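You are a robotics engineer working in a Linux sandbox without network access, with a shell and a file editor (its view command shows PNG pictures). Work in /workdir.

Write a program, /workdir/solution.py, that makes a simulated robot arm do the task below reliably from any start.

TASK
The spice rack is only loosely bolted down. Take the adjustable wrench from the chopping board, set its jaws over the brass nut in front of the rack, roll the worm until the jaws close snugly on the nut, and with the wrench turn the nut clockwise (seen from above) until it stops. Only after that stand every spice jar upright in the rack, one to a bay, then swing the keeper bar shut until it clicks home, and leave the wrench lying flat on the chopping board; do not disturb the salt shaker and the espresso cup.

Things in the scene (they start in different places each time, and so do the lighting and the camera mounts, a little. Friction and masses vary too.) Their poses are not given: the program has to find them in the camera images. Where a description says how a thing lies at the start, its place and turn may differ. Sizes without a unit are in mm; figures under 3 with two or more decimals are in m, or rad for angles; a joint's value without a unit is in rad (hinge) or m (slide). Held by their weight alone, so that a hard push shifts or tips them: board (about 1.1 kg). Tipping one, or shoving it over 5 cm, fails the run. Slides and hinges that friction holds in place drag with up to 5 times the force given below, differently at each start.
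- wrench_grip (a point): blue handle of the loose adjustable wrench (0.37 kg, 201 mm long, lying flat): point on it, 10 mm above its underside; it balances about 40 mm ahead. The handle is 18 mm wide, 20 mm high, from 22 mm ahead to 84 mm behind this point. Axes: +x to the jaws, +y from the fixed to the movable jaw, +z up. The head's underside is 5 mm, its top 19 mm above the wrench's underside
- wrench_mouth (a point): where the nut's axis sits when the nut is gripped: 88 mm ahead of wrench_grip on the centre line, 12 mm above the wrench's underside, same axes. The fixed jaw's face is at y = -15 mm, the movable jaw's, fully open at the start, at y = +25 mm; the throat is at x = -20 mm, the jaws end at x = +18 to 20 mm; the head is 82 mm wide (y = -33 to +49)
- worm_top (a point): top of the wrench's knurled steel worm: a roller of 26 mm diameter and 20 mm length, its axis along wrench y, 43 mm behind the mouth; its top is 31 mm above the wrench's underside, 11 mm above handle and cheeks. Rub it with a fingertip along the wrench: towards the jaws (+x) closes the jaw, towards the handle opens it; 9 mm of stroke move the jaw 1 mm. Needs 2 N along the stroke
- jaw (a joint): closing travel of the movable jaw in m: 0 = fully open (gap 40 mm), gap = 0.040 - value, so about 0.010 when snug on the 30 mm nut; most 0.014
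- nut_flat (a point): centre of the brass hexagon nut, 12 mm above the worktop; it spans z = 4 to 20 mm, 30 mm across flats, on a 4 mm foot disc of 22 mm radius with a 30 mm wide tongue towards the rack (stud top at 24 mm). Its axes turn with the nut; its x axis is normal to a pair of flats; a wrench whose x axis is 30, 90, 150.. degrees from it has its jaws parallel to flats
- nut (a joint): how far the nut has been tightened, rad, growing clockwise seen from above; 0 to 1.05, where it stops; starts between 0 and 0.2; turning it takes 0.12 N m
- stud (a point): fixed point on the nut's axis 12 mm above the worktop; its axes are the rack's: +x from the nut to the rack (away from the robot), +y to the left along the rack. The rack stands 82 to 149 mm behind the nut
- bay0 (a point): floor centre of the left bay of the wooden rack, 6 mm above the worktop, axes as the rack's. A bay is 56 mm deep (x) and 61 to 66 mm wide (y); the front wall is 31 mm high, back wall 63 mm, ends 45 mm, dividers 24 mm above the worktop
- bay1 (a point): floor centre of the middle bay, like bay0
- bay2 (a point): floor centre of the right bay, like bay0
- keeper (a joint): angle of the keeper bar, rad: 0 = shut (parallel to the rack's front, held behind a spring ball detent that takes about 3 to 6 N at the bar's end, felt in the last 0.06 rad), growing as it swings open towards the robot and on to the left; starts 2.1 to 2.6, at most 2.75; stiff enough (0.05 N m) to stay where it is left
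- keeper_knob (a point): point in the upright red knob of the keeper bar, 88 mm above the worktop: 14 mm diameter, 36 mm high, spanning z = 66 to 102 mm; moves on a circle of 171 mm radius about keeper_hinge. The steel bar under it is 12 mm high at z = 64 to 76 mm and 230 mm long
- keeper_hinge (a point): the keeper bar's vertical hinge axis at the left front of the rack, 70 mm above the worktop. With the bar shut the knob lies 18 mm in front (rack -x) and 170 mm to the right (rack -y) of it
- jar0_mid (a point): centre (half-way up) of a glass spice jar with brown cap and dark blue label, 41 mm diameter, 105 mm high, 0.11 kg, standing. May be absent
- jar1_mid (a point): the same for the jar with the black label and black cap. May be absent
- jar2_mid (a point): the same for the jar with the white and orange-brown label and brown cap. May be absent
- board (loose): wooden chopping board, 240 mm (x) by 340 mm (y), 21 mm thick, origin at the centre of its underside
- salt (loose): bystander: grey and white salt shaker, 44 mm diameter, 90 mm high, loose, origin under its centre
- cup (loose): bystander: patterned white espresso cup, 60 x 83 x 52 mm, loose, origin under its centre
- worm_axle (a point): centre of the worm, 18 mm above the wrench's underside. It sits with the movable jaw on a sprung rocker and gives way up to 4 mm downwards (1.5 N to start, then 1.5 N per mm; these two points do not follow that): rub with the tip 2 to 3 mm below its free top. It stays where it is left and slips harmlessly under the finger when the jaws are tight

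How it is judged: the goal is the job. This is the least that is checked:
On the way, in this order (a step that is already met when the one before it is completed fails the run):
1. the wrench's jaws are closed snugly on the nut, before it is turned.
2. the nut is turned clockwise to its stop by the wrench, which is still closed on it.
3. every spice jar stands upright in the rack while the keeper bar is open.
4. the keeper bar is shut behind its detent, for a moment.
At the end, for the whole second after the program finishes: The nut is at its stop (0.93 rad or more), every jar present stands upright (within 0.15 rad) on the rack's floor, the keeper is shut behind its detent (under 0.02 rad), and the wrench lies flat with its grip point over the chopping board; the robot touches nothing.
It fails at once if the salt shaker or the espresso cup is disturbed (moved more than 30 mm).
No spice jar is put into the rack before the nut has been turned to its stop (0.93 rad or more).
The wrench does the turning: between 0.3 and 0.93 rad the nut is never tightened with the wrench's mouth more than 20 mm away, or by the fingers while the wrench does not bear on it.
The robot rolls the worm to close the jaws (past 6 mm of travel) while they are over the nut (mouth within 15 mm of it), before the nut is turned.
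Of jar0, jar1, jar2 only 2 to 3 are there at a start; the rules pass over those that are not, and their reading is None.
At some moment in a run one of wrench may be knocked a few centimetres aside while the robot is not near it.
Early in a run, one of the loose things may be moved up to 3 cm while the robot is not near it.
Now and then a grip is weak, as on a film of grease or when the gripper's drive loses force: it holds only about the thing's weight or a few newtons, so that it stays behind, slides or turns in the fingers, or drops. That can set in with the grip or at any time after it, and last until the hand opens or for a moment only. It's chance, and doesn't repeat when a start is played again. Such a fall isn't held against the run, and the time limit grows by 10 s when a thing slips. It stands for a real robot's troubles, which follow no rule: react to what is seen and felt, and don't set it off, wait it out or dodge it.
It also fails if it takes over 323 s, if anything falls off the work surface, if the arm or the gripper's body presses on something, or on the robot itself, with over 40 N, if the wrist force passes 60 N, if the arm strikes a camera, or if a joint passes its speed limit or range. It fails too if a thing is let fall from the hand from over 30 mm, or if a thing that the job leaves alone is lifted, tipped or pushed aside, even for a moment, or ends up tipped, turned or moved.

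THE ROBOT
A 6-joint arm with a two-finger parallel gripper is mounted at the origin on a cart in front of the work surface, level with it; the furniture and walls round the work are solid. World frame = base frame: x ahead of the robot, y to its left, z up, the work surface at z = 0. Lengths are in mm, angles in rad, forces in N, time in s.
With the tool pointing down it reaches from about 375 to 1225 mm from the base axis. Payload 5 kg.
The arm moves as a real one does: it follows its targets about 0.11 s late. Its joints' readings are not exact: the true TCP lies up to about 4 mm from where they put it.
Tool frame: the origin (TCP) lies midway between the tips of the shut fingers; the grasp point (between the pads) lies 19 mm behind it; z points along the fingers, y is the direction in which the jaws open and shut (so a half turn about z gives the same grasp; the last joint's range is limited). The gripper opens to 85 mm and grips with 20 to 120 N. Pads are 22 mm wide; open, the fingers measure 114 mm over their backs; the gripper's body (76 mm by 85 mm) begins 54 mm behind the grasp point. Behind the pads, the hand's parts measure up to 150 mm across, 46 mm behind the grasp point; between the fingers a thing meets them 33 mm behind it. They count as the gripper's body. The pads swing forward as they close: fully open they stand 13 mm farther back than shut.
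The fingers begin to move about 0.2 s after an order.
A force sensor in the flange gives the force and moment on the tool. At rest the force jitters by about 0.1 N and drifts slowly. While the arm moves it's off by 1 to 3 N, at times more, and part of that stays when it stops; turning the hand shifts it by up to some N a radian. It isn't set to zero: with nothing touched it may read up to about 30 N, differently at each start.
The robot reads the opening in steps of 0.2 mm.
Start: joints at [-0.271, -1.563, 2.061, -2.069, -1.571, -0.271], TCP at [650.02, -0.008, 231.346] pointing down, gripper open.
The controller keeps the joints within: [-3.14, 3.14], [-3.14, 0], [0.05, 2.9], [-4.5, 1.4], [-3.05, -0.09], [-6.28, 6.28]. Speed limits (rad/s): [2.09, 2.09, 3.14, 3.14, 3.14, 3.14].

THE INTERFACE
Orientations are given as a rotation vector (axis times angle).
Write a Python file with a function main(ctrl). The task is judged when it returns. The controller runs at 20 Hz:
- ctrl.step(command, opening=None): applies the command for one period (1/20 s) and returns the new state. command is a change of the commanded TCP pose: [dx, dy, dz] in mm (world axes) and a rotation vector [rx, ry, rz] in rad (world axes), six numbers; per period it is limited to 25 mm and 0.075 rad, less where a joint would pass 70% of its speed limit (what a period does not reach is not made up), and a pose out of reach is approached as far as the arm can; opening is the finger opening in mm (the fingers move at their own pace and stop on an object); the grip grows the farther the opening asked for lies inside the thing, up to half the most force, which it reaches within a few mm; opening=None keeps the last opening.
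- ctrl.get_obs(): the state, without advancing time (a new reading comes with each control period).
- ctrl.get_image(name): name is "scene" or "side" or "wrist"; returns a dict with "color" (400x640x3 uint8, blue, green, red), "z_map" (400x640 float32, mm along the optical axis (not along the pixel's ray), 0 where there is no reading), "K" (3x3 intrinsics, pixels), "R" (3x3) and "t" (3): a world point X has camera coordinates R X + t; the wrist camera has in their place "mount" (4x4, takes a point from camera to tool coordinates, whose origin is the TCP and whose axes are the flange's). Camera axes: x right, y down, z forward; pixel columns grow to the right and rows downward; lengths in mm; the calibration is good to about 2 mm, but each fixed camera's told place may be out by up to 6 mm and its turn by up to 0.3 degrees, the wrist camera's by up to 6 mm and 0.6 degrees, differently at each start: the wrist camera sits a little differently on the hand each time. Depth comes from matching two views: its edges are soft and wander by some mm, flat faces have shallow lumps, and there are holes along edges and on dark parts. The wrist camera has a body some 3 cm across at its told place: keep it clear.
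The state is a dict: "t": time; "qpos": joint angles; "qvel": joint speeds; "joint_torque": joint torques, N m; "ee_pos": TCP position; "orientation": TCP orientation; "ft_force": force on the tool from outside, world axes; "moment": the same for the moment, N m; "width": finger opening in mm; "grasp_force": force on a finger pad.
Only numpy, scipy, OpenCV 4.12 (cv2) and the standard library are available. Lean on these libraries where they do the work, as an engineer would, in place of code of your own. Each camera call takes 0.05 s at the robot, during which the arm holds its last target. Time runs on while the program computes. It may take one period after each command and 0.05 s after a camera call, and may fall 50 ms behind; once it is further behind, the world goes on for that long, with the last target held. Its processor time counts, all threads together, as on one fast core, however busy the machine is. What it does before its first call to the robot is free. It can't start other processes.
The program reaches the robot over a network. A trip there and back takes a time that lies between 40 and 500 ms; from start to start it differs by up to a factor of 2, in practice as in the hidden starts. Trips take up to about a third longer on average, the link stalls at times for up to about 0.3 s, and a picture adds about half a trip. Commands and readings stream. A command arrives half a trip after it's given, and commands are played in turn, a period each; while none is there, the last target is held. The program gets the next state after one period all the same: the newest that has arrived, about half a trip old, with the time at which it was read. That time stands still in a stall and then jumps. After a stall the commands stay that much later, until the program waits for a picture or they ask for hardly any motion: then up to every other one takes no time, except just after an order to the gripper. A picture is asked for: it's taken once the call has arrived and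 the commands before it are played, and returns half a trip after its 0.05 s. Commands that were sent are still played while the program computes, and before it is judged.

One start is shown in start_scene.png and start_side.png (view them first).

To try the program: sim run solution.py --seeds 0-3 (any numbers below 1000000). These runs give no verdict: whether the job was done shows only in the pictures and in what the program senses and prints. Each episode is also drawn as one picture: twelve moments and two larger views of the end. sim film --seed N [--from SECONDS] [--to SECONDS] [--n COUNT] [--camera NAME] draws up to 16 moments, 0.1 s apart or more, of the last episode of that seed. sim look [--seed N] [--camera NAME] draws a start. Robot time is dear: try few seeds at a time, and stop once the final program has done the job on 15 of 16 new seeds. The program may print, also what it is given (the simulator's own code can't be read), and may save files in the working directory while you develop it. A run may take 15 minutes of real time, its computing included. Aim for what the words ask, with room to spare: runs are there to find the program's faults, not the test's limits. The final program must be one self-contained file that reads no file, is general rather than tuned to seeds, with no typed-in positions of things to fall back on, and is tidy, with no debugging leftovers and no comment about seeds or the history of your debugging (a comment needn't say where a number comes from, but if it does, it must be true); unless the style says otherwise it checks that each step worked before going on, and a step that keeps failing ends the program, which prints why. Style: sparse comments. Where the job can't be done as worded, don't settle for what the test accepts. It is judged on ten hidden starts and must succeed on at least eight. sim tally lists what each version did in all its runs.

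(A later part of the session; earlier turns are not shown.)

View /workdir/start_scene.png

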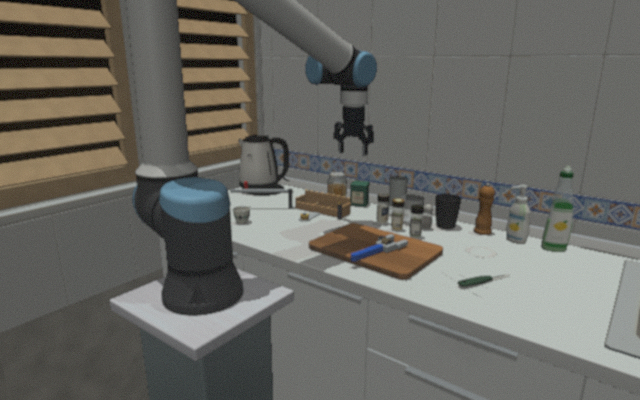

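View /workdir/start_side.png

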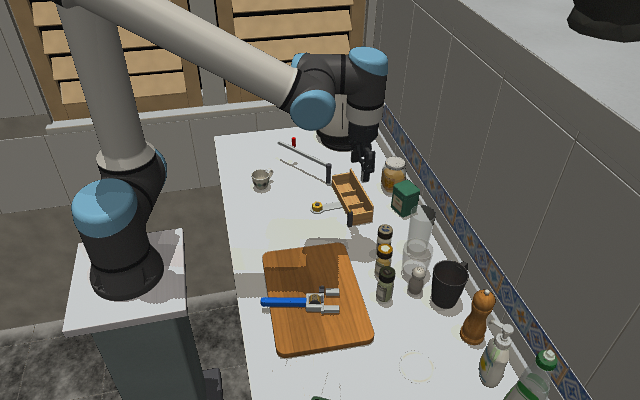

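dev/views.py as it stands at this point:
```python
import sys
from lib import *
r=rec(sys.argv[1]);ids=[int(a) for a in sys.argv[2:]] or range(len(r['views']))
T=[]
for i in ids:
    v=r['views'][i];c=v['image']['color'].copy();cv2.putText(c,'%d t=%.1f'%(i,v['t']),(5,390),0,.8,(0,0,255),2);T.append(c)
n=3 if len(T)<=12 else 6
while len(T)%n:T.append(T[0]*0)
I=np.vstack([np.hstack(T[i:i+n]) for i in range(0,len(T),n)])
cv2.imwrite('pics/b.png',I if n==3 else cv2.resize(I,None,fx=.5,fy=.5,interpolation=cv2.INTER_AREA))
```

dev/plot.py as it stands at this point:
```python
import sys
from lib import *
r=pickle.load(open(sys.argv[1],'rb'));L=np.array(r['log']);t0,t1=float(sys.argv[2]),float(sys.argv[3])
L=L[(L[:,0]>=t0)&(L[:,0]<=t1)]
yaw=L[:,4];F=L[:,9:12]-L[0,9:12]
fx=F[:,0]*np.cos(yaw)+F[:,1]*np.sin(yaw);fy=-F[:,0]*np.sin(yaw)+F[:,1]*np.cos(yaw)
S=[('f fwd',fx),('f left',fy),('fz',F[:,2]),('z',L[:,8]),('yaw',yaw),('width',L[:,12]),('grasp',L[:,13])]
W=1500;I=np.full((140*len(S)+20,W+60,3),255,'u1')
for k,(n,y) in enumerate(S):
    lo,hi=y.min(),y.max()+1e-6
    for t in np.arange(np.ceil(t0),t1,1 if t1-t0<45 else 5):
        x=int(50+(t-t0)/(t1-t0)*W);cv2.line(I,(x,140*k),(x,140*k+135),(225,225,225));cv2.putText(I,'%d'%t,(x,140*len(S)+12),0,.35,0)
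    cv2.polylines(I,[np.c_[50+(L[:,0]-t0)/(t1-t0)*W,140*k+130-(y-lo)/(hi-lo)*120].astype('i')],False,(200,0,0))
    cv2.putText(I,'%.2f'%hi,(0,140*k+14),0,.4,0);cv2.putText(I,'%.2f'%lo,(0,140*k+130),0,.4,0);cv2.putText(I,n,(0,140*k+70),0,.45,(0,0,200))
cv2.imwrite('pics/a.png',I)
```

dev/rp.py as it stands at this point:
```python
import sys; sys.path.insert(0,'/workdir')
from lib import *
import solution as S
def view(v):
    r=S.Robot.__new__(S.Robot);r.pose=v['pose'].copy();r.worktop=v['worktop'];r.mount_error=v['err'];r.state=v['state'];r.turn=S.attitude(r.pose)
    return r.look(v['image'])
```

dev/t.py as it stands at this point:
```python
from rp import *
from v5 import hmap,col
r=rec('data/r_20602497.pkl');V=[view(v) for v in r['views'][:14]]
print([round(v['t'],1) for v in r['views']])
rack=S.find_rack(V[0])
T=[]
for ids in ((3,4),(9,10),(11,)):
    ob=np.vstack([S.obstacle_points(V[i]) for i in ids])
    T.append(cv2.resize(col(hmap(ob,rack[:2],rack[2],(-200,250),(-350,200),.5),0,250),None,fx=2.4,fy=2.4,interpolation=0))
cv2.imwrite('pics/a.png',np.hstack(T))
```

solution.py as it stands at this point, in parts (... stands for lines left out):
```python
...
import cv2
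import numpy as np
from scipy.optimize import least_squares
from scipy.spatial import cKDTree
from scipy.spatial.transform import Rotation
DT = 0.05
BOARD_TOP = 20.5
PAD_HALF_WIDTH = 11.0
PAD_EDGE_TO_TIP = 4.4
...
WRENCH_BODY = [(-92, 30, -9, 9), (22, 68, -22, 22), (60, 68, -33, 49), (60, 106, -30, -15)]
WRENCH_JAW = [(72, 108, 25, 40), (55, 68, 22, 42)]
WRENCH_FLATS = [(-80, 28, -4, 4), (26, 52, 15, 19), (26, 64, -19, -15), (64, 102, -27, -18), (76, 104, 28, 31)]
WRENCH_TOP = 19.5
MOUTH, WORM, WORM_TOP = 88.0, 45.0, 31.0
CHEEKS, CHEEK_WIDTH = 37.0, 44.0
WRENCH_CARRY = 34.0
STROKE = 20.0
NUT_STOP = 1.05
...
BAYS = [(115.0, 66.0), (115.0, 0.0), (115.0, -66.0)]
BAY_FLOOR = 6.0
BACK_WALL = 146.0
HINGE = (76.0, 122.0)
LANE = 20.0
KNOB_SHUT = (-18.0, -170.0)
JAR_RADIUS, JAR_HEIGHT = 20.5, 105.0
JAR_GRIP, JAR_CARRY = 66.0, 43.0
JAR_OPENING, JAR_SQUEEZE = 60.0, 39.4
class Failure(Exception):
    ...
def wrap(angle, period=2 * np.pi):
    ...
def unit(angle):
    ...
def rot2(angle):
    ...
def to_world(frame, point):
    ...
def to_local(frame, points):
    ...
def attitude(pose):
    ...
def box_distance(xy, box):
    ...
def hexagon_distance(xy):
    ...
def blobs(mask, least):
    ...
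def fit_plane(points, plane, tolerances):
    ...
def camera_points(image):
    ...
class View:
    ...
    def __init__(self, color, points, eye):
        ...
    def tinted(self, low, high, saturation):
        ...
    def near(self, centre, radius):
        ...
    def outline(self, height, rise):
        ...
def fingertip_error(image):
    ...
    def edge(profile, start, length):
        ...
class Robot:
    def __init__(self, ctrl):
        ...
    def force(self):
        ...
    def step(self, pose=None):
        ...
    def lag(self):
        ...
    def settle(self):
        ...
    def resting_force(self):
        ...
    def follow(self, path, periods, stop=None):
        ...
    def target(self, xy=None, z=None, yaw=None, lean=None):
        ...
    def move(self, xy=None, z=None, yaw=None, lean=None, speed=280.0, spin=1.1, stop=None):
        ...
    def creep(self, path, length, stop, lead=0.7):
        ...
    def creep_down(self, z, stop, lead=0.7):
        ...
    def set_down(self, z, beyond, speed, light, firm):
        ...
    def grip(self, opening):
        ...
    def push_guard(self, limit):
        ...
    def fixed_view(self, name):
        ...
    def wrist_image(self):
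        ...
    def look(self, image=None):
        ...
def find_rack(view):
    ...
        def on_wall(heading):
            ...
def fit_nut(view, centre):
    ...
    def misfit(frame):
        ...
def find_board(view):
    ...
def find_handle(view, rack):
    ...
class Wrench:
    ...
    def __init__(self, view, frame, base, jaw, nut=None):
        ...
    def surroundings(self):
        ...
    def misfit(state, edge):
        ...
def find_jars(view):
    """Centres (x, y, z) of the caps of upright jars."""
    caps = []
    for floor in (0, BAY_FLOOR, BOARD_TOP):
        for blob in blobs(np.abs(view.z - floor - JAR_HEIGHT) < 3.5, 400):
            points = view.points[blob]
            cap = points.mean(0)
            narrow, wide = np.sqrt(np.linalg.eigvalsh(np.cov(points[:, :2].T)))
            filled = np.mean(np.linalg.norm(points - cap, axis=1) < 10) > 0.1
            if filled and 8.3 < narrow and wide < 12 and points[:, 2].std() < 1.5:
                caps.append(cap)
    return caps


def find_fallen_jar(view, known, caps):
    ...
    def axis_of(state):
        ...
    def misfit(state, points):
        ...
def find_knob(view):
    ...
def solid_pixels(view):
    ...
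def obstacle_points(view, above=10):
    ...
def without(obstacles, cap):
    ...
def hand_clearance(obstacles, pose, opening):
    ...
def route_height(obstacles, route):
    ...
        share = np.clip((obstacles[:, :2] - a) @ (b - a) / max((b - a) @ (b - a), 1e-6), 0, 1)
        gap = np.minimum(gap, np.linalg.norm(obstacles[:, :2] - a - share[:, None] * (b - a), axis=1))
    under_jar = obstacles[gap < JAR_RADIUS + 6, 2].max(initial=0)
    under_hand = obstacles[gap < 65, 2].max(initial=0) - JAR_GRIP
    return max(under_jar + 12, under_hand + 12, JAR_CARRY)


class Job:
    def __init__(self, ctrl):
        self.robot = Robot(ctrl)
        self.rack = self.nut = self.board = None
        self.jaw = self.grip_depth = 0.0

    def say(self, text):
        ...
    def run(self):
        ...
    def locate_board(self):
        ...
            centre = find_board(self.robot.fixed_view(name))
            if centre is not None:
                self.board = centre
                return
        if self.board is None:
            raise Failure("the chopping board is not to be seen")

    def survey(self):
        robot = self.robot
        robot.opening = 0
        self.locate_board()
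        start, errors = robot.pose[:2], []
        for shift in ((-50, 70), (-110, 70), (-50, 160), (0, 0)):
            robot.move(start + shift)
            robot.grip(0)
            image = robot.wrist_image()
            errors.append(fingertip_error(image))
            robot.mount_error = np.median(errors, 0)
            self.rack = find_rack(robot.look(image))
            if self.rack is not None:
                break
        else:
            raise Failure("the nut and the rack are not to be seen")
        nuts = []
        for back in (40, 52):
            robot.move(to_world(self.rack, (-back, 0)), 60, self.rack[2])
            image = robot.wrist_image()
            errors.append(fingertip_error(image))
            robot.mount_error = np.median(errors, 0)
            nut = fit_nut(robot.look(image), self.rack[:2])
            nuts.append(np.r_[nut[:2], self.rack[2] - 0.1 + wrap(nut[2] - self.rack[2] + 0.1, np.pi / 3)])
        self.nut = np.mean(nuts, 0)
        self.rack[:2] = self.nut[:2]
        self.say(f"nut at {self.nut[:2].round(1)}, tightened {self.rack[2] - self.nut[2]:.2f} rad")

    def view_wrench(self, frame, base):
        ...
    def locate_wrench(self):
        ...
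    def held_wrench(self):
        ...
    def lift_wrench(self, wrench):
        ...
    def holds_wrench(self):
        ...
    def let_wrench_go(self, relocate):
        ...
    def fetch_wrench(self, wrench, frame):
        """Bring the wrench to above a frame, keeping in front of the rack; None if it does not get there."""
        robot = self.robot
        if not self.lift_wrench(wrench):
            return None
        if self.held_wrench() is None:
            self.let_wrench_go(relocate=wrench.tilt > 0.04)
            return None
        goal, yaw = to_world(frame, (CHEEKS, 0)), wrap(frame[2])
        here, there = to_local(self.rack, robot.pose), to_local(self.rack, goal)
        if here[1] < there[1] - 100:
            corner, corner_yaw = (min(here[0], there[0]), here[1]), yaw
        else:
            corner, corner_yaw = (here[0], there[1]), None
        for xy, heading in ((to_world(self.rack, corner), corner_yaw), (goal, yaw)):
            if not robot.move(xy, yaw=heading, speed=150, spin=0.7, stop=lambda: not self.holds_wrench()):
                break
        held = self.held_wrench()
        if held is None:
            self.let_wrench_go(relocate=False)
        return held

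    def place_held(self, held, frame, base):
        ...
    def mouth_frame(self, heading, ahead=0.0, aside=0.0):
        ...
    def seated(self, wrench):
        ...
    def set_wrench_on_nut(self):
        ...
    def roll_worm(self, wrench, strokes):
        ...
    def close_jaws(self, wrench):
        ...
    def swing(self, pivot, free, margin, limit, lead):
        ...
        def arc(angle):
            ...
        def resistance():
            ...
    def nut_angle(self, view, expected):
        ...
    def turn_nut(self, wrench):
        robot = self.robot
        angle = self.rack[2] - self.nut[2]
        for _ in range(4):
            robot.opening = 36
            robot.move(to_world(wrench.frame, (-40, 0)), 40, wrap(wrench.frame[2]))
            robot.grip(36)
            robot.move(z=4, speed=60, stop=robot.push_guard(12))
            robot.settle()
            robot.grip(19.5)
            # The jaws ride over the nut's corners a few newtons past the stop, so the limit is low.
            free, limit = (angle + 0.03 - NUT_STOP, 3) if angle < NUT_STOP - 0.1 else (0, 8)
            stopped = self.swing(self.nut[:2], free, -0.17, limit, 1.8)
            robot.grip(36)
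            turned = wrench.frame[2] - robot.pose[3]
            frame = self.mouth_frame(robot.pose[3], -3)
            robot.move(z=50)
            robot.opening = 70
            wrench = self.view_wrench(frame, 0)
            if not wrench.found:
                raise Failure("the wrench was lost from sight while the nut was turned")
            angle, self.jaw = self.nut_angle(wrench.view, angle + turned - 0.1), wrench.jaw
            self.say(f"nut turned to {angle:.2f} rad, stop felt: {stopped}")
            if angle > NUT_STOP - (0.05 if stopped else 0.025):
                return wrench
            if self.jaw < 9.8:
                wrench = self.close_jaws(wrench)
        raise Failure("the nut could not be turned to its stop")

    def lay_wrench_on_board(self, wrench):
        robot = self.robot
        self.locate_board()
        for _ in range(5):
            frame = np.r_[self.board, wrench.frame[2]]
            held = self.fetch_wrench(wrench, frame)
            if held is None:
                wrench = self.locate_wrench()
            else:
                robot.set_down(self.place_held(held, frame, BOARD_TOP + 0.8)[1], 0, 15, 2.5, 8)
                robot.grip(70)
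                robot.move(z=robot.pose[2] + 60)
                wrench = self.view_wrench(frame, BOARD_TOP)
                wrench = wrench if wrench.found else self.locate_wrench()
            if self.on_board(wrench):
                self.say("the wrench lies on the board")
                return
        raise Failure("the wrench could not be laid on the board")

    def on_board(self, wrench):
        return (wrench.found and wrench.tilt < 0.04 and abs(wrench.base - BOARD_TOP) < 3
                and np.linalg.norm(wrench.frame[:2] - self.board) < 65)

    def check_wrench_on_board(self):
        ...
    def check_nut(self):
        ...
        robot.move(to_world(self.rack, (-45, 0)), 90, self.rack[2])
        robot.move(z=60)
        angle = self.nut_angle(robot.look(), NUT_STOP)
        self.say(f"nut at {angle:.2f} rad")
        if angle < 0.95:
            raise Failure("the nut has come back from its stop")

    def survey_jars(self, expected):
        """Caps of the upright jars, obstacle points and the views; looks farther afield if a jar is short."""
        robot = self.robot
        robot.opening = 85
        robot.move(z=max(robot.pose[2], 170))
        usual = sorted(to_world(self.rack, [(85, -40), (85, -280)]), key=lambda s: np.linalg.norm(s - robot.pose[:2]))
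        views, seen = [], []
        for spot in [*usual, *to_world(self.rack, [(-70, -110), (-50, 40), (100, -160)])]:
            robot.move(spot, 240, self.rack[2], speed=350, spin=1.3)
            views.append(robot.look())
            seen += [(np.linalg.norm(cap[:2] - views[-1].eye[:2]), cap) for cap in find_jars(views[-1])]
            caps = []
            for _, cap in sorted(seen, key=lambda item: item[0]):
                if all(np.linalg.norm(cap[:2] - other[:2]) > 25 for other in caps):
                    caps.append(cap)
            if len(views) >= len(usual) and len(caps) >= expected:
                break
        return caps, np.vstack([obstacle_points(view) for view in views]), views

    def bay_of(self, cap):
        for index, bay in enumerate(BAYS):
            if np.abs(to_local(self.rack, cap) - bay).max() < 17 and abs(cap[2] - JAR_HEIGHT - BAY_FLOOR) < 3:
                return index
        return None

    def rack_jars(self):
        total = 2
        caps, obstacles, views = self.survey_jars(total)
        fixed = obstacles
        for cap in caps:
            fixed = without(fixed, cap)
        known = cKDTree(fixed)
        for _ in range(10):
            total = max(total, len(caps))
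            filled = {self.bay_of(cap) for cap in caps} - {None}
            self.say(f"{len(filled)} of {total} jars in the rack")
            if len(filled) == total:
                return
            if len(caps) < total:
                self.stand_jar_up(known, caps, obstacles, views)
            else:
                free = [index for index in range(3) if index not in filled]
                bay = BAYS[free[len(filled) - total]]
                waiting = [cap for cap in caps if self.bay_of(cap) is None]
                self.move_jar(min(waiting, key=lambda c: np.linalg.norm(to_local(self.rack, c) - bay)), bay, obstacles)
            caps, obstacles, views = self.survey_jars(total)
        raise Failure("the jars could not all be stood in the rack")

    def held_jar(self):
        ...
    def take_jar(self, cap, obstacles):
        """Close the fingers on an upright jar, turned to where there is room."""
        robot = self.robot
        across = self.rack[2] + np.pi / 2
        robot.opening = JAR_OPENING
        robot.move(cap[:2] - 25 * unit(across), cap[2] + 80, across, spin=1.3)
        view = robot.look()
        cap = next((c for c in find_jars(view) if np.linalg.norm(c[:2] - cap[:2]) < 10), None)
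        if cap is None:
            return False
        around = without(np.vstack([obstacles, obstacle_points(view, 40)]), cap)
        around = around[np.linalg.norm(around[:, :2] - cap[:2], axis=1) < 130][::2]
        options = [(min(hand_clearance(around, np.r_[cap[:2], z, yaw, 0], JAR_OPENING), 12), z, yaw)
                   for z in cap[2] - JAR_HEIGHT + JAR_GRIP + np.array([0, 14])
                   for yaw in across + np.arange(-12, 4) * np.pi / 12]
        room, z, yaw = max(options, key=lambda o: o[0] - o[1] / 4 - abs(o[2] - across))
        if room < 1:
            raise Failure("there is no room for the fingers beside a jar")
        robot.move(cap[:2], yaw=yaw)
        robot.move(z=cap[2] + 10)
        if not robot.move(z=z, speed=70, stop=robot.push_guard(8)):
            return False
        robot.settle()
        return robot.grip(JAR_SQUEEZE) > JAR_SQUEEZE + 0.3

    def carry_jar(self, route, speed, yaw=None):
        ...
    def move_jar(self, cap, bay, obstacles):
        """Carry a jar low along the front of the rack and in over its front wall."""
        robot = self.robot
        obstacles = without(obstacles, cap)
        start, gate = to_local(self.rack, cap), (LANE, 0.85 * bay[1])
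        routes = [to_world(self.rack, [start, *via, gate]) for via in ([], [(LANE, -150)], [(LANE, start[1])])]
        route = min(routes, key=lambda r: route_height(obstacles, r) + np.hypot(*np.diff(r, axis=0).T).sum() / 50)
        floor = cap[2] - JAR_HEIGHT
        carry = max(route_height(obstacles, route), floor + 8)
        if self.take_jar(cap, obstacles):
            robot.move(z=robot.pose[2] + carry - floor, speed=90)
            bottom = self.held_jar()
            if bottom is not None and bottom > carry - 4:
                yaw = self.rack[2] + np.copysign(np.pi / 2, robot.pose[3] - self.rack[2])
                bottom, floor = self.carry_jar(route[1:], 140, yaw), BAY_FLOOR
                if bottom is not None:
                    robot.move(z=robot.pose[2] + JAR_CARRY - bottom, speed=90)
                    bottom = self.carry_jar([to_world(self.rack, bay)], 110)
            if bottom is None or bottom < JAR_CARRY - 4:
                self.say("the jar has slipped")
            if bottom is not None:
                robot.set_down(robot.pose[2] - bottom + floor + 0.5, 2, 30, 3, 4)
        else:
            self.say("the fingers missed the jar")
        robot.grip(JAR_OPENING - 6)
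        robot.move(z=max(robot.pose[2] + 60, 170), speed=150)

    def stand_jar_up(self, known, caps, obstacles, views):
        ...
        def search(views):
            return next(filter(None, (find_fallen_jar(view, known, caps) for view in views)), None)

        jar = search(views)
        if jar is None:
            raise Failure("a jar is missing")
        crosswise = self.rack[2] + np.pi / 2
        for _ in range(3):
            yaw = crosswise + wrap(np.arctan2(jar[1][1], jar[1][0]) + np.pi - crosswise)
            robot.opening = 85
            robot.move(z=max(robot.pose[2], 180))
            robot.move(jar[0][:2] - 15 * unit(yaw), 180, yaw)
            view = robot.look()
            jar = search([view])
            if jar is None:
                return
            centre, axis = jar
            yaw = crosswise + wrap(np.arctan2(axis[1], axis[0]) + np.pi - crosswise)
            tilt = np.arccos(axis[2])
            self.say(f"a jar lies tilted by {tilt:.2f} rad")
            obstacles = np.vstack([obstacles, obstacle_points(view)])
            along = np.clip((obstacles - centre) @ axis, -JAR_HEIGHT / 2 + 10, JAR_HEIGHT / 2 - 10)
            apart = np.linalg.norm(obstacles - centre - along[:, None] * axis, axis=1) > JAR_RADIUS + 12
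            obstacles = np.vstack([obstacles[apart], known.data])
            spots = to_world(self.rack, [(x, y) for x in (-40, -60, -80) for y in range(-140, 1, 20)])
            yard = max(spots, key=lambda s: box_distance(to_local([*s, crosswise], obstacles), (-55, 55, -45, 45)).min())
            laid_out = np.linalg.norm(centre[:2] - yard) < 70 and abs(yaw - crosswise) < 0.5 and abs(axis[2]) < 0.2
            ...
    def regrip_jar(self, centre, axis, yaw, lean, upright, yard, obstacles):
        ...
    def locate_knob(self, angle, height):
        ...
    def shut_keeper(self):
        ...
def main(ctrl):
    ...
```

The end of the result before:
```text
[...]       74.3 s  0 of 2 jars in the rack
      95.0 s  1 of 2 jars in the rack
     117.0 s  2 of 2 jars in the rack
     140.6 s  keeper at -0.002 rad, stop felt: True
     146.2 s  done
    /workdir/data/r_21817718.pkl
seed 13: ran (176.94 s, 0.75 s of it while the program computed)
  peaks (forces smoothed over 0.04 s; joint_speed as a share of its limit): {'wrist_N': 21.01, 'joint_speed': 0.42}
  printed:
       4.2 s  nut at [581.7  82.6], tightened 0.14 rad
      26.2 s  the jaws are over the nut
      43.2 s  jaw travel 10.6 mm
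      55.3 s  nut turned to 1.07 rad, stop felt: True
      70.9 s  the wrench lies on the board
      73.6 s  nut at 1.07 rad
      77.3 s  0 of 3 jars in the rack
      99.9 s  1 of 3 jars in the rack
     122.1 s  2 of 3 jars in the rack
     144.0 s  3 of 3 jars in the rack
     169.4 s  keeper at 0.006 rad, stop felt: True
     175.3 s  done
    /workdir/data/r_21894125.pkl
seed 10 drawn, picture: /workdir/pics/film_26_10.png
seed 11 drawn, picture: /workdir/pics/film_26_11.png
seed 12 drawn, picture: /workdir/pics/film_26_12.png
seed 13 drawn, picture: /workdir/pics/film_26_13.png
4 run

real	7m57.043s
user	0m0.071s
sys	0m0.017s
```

```bash
cd /workdir; python3 dev/views.py data/r_21643367.pkl 0 10 11 12 13 14 15 16 17 18 19 20 || python3 dev/views.py data/r_21643367.pkl; python3 dev/plot.py data/r_21894125.pkl 43 175; cat > dev/t.py <<'E'
from rp import *
r=rec('data/r_21643367.pkl');V=[view(v) for v in r['views'][-5:]]
for v in V: print(S.find_jars(v))
E
python3 dev/t.py
```

View /workdir/pics/b.png

View /workdir/pics/a.png

```text
[]
[array([ 667.14, -241.49,  104.68])]
[]
[]
[]
Traceback (most recent call last):
  File "/workdir/dev/views.py", line 6, in <module>
    v=r['views'][i];c=v['image']['color'].copy();cv2.putText(c,'%d t=%.1f'%(i,v['t']),(5,390),0,.8,(0,0,255),2);T.append(c)
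      ~~~~~~~~~~^^^
IndexError: list index out of range
```

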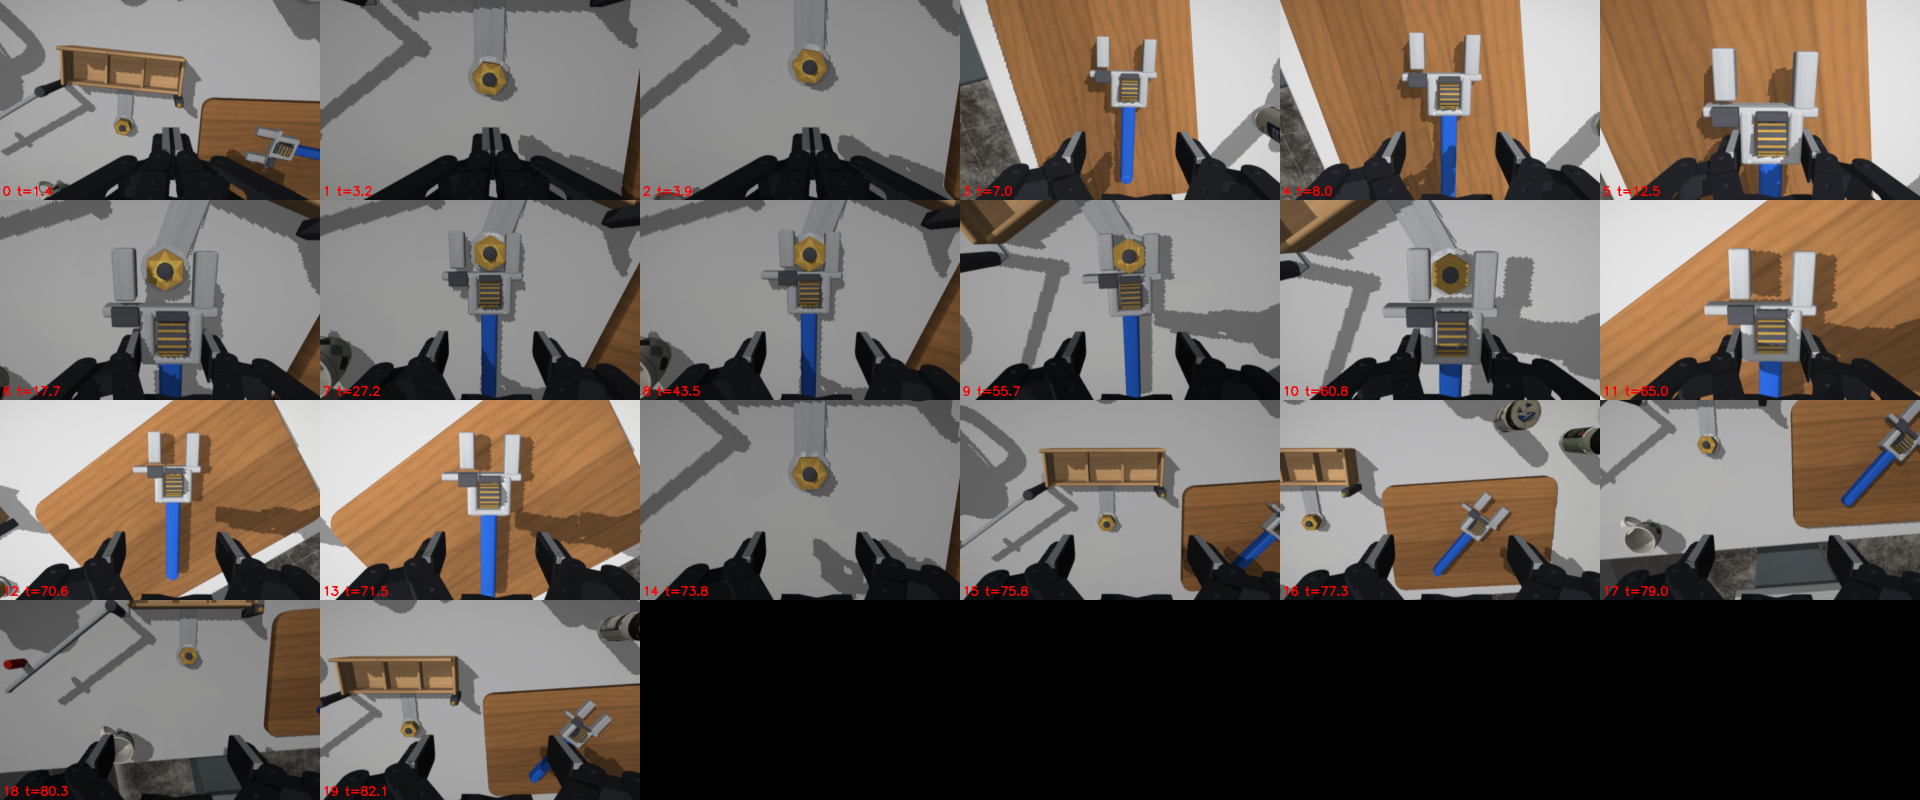

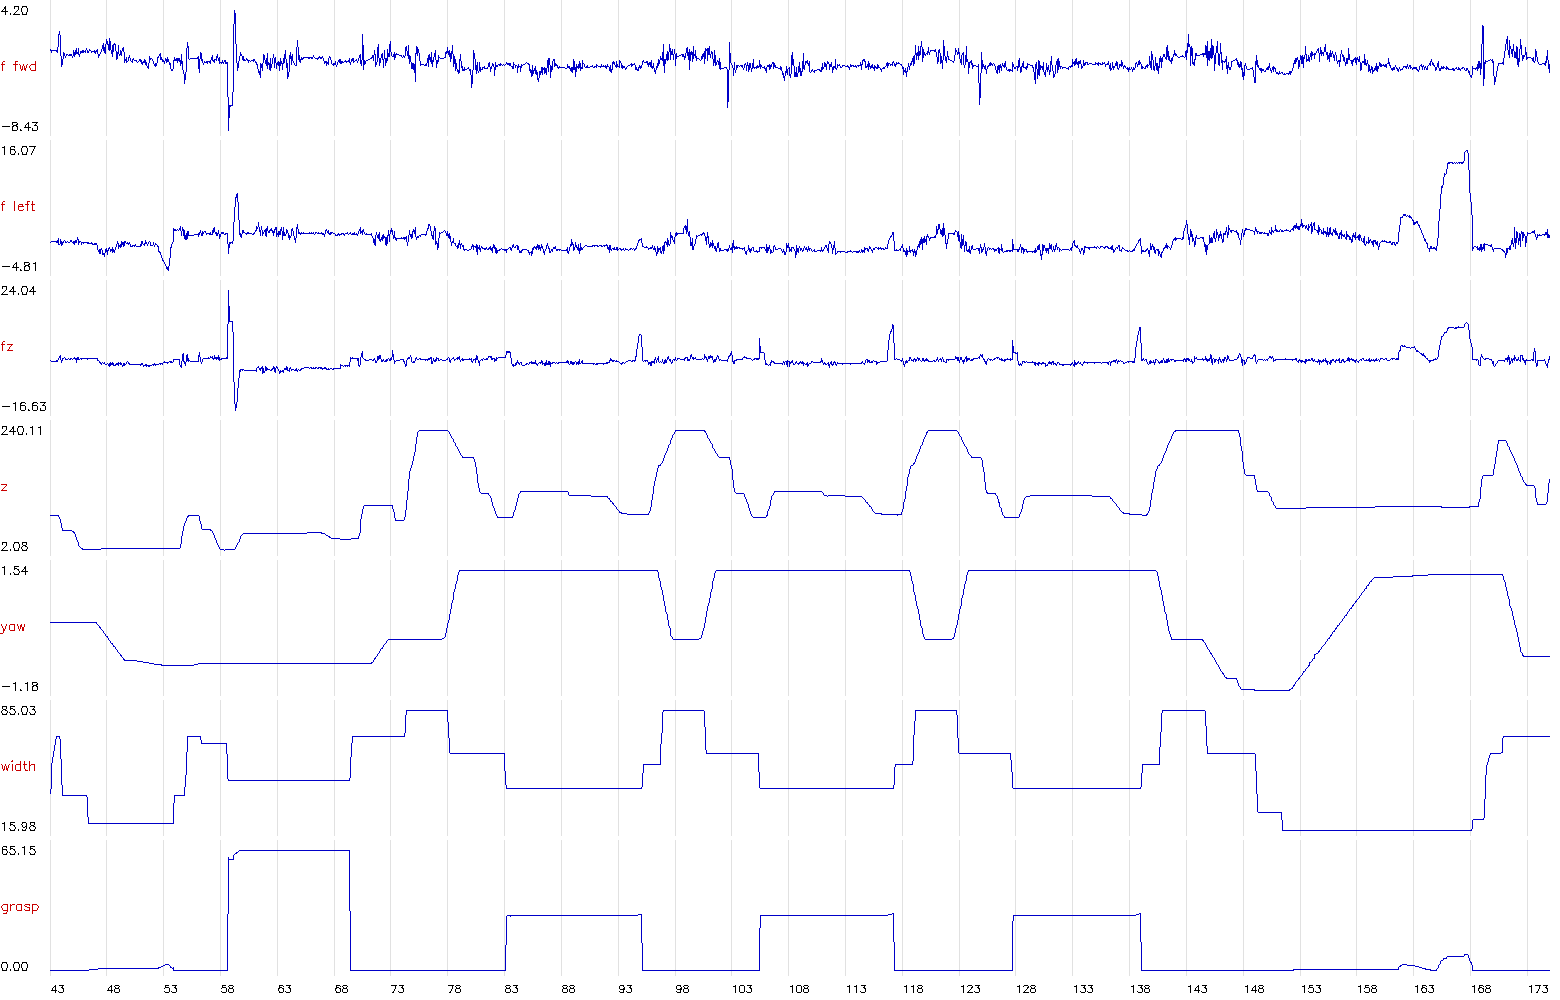

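```bash
cd /workdir; rm -f pics/look_*; for s in 10 11 12 13 14 15 16 17 18 19 20 21 22 23 24 25 26 27 28 29; do p=$(sim look --seed $s --camera side | awk '{print $2}'); cp $p data/look_$s.png; done; python3 - <<'E'
import cv2,numpy as np
T=[]
for s in range(10,30):
    c=cv2.imread(f'data/look_{s}.png')[100:400,170:550].copy();cv2.putText(c,str(s),(5,290),0,.8,(0,0,255),2);T.append(c)
cv2.imwrite('pics/a.png',np.vstack([np.hstack(T[i:i+5]) for i in range(0,20,5)]))
E
```

View /workdir/pics/a.png

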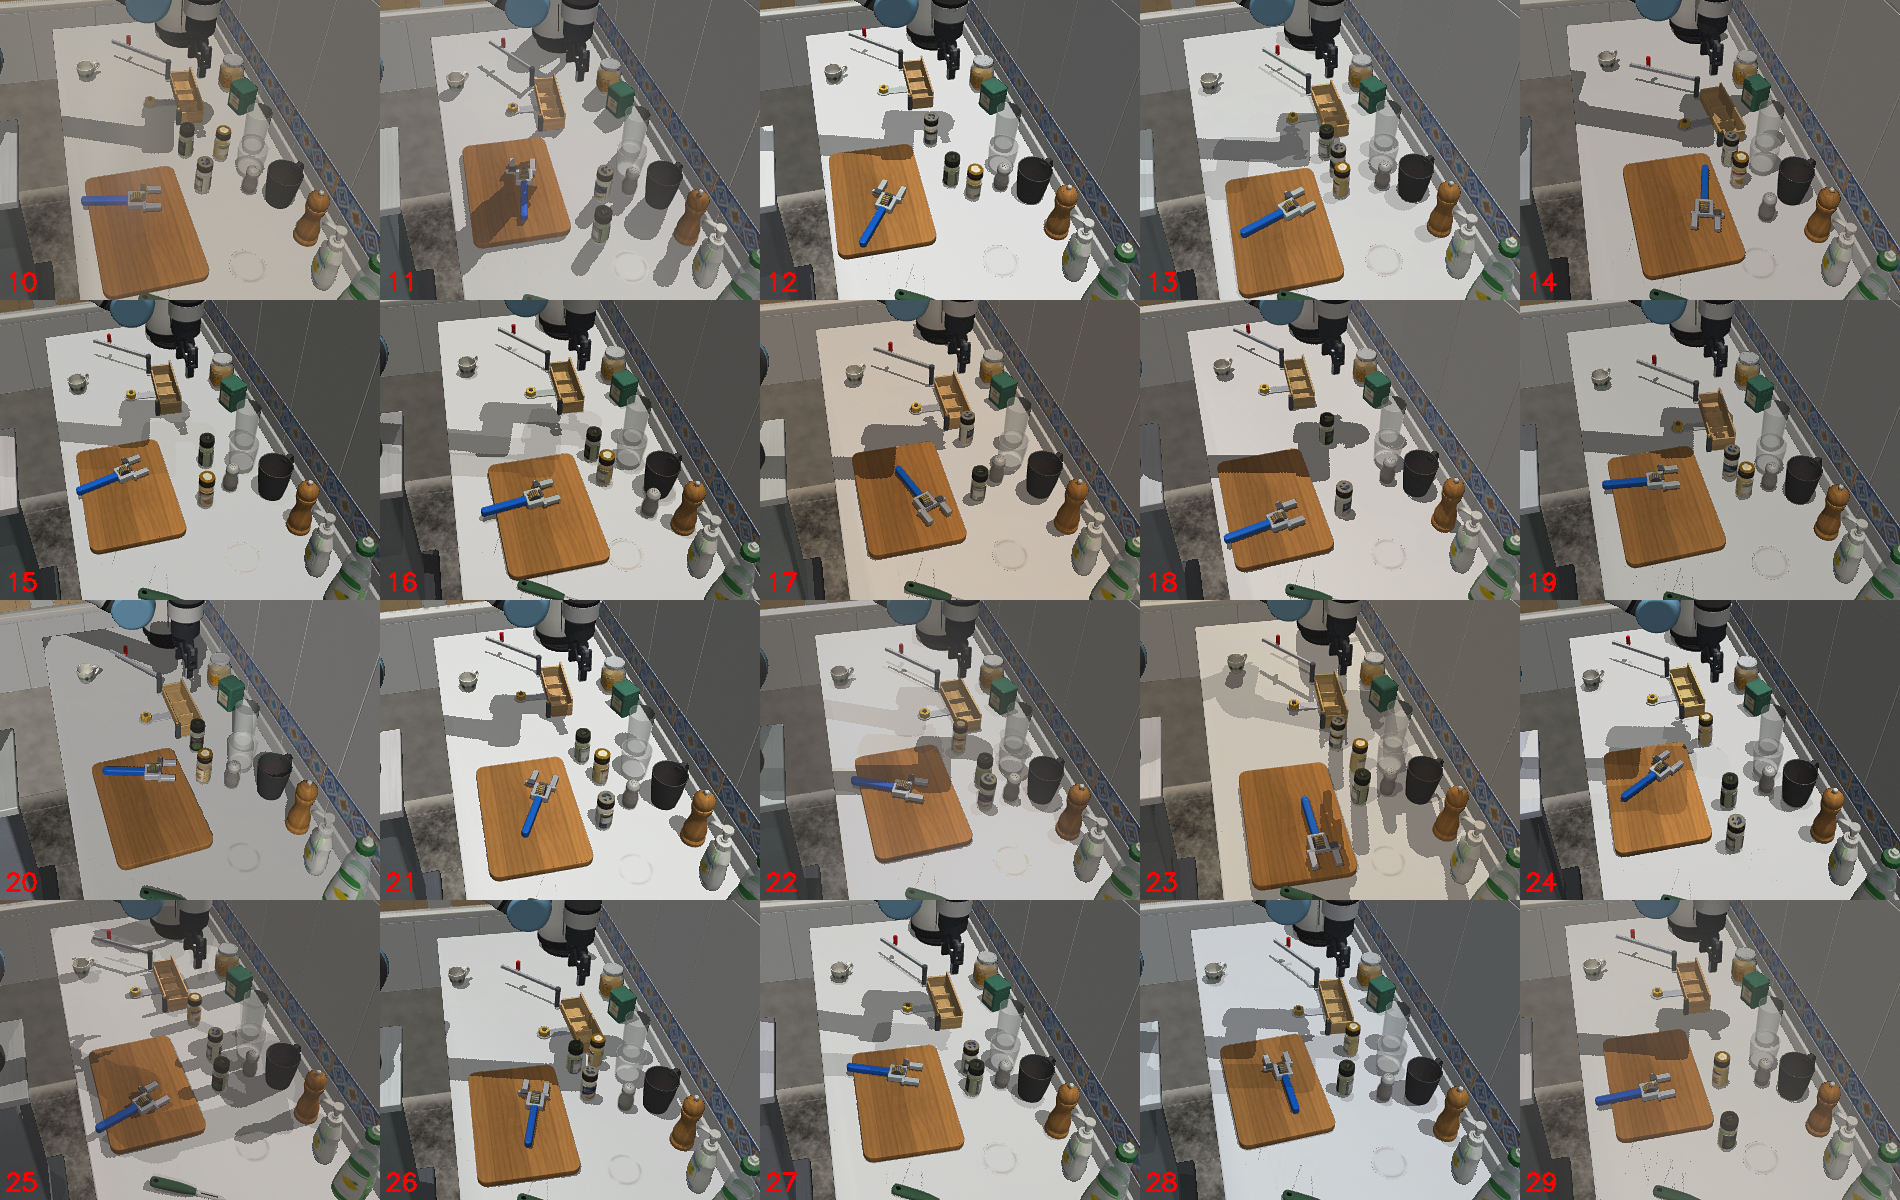

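```bash
cd /workdir; python3 - <<'E'
s=open('solution.py').read()
def rep(a,b):
    global s
    assert s.count(a)==1,(s.count(a),a);s=s.replace(a,b)
def sec(a,b,new):
    global s
    i=s.index(a);j=s.index(b,i);s=s[:i]+new+s[j:]
rep('''            filled = np.mean(np.linalg.norm(points - cap, axis=1) < 10) > 0.1
            if filled and 8.3 < narrow and wide < 12 and points[:, 2].std() < 1.5:
''','''            reach = np.linalg.norm(points - cap, axis=1)
            disc = 8.3 < narrow and wide < 12 and np.mean(reach < 10) > 0.1 and np.mean(reach > 25) < 0.02
            whole = blob[2:-2, 2:-2].sum() == len(points)
            if disc and whole and points[:, 2].std() < 1.5:
''')
rep('''class Job:''','''def wrench_route(obstacles, start, goal, front):
    """Hand frames that take the held wrench to a goal well clear of the obstacles, no nearer than x = front."""
    def cost(route):
        total = 0
        for a, b in zip(route, route[1:]):
            length = np.linalg.norm((b - a) * [1, 1, 100])
            for frame in np.linspace(a, b, int(length / 20) + 2):
                gap = box_distance(to_local(frame, obstacles), (-130, 72, -35, 50)).min(initial=99)
                total += max(50 - gap, 0) ** 2 / 10
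            total += 30 + length
        return total

    routes = []
    for lane in {start[0], goal[0], *np.arange(front, min(start[0], goal[0]), 30)}:
        first, middle, last = ((lane, y) for y in np.linspace(start[1], goal[1], 3))
        for corners in ([first, last], [first, middle], [middle, last], [middle]):
            for turning in range(len(corners)):
                via = [np.r_[xy, start[2] if i < turning else goal[2]] for i, xy in enumerate(corners)]
                routes.append([start, *via, goal])
    return min(routes, key=cost)[1:]


class Job:''')
rep("self.rack = self.nut = self.board = None","self.rack = self.nut = self.board = self.clutter = None")
rep('''        self.locate_board()
        start, errors''','''        self.locate_board()
        self.locate_clutter()
        start, errors''')
rep('''    def survey(self):''','''    def locate_clutter(self):
        """What stands high enough to be in the carried wrench's way."""
        view = self.robot.fixed_view("side")
        points = view.points[solid_pixels(view) & (view.z < 130) & (view.z > np.where(view.near(self.board, 230), 65, 35))]
        cells, counts = np.unique(np.round(points[:, :2] / 10), axis=0, return_counts=True)
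        cells = 10 * cells[counts > 2]
        self.clutter = cells[np.linalg.norm(cells - self.board, axis=1) < 650]

    def survey(self):''')
sec("        goal, yaw = to_world(frame, (CHEEKS","        held = self.held_wrench()\n        if held is None:\n            self.let_wrench_go(relocate=False)",'''        goal = np.r_[to_world(frame, (CHEEKS, 0)), wrap(frame[2])]
        for x, y, yaw in wrench_route(self.clutter, robot.pose[[0, 1, 3]], goal, self.board[0] - 50):
            if not robot.move((x, y), yaw=yaw, speed=150, spin=0.7, stop=lambda: not self.holds_wrench()):
                break
''')
rep("to above a frame, keeping in front of the rack; None","to above a frame; None")
rep("frame = np.r_[self.board, wrench.frame[2]]","frame = np.r_[self.board - 20 * unit(wrench.frame[2]), wrench.frame[2]]")
rep("self.board) < 65)","self.board) < 80)")
rep("to_world(wrench.frame, (-40, 0)), 40,","wrench.frame[:2], 40,")
rep("(angle + 0.03 - NUT_STOP, 3) if angle < NUT_STOP - 0.1 else (0, 8)","(angle + 0.03 - NUT_STOP, 4) if angle < NUT_STOP - 0.1 else (0, 11)")
rep("-0.17, limit, 1.8)","-0.17, limit, 1.3)")
sec("    def survey_jars","    def bay_of",'''    def survey_jars(self, expected=None):
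        """Caps of the upright jars, obstacle points and views, sweeping from the rack to beyond the board.

        With a number expected, it ends once that many are seen, and otherwise looks farther afield.
        """
        robot = self.robot
        robot.opening = 85
        robot.move(z=max(robot.pose[2], 170))
        x, y = to_world(self.rack, (100, -25))
        end = self.board[1] - 200
        spots = [(x, along) for along in np.linspace(y, end, int((y - end) / 150) + 2)]
        if expected:
            spots += list(to_world(self.rack, [(-50, -200), (-50, -60), (-20, 90)]))
        views, seen = [], []
        for spot in spots:
            robot.move(spot, 270, np.pi / 2, speed=350, spin=1.3)
            views.append(robot.look())
            seen += [(np.linalg.norm(cap[:2] - views[-1].eye[:2]), cap) for cap in find_jars(views[-1])]
            caps = []
            for _, cap in sorted(seen, key=lambda item: item[0]):
                if all(np.linalg.norm(cap[:2] - other[:2]) > 25 for other in caps):
                    caps.append(cap)
            if expected and len(caps) >= expected:
                break
        return caps, np.vstack([obstacle_points(view) for view in views]), views

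''')
rep('''        total = 2
        caps, obstacles, views = self.survey_jars(total)
        fixed = obstacles''','''        caps, obstacles, views = self.survey_jars()
        total = len(caps)
        if not 2 <= total <= len(BAYS):
            raise Failure(f"{total} jars were seen, where 2 or 3 should stand")
        fixed = obstacles''')
rep("            total = max(total, len(caps))\n","")
rep("if len(filled) == total:","if len(filled) >= total:")
rep('''        options = [(min(hand_clearance(around, np.r_[cap[:2], z, yaw, 0], JAR_OPENING), 12), z, yaw)
                   for z in cap[2] - JAR_HEIGHT + JAR_GRIP + np.array([0, 14])
                   for yaw in across + np.arange(-12, 4) * np.pi / 12]
        room, z, yaw = max(options, key=lambda o: o[0] - o[1] / 4 - abs(o[2] - across))
        if room < 1:
            raise Failure("there is no room for the fingers beside a jar")
''','''        for rise, opening, wanted in ((0, JAR_OPENING, 7), (0, 50, 5), (14, 50, 4), (22, 48, 1)):
            z = cap[2] - JAR_HEIGHT + JAR_GRIP + rise
            options = [(min(hand_clearance(around, np.r_[cap[:2], z, yaw, 0], opening), 12), yaw)
                       for yaw in across + np.arange(-12, 4) * np.pi / 12]
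            room, yaw = max(options, key=lambda option: option[0] - abs(option[1] - across))
            if room > wanted:
                break
        else:
            raise Failure("there is no room for the fingers beside a jar")
        robot.opening = opening
''')
rep("        robot.grip(JAR_OPENING - 6)\n","        robot.grip(50)\n")
rep('''            yard = max(spots, key=lambda s: box_distance(to_local([*s, crosswise], obstacles), (-55, 55, -45, 45)).min())
''','''            room = [box_distance(to_local([*spot, crosswise], obstacles), (-55, 55, -45, 45)).min() for spot in spots]
            yard = spots[np.argmax(room)]
''')
rep('''        points = view.points[solid_pixels(view) & (view.z < 130) & (view.z > np.where(view.near(self.board, 230), 65, 35))]
''','''        lowest = np.where(view.near(self.board, 230), 65, 35)  # the wrench itself lies on the board
        points = view.points[solid_pixels(view) & (view.z > lowest) & (view.z < 130)]
''')
open('solution.py','w').write(s)
E
cat > dev/t.py <<'E'
from rp import *
import time
T=[]
for f in ['data/r_21643367.pkl','data/r_21894125.pkl','data/r_21817718.pkl']:
    r=rec(f);n,im=r['img'][0]
    class R:
        def fixed_view(s,n): return S.View(im["color"], (S.camera_points(im) - im["t"]) @ im["R"], -im["t"] @ im["R"])
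    j=S.Job.__new__(S.Job);j.robot=R();j.board=None;j.locate_board();j.locate_clutter()
    rack=S.find_rack(view(r['views'][0]));w=S.find_handle(j.robot.fixed_view(0),rack)[0];print(j.board,rack,w,len(j.clutter))
    I=np.full((700,600,3),255,'u1');px=lambda p:np.int32(np.c_[np.atleast_2d(p)[:,0]*.7-100,350-np.atleast_2d(p)[:,1]*.7])
    for p in px(j.clutter): cv2.circle(I,tuple(map(int,p)),3,0,-1)
    h=rack[2]+.4
    for a,b,c in((np.r_[S.to_world(w,(37,0)),w[2]],np.r_[rack[:2]-51*S.unit(h),h],(255,0,0)),(np.r_[rack[:2]-51*S.unit(h-.9),h-.9],np.r_[j.board+17*S.unit(h-.9),h-.9],(0,0,255))):
        t=time.time();ro=S.wrench_route(j.clutter,a,b,j.board[0]-50);print(np.array(ro),time.time()-t)
        for fr in [a]+ro: cv2.polylines(I,[px(S.to_world(fr,[(-130,-9),(72,-35),(72,50),(-130,9)]))],True,c)
    T.append(I)
cv2.imwrite('pics/a.png',np.hstack(T))
E
python3 dev/t.py
```

View /workdir/pics/a.png

```text
Traceback (most recent call last):
  File "/workdir/dev/t.py", line 9, in <module>
    rack=S.find_rack(view(r['views'][0]));w=S.find_handle(j.robot.fixed_view(0),rack)[0];print(j.board,rack,w,len(j.clutter))
                                            ~~~~~~~~~~~~~~~~~~~~~~~~~~~~~~~~~~~~~~~~~^^^
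TypeError: 'NoneType' object is not subscriptable
```

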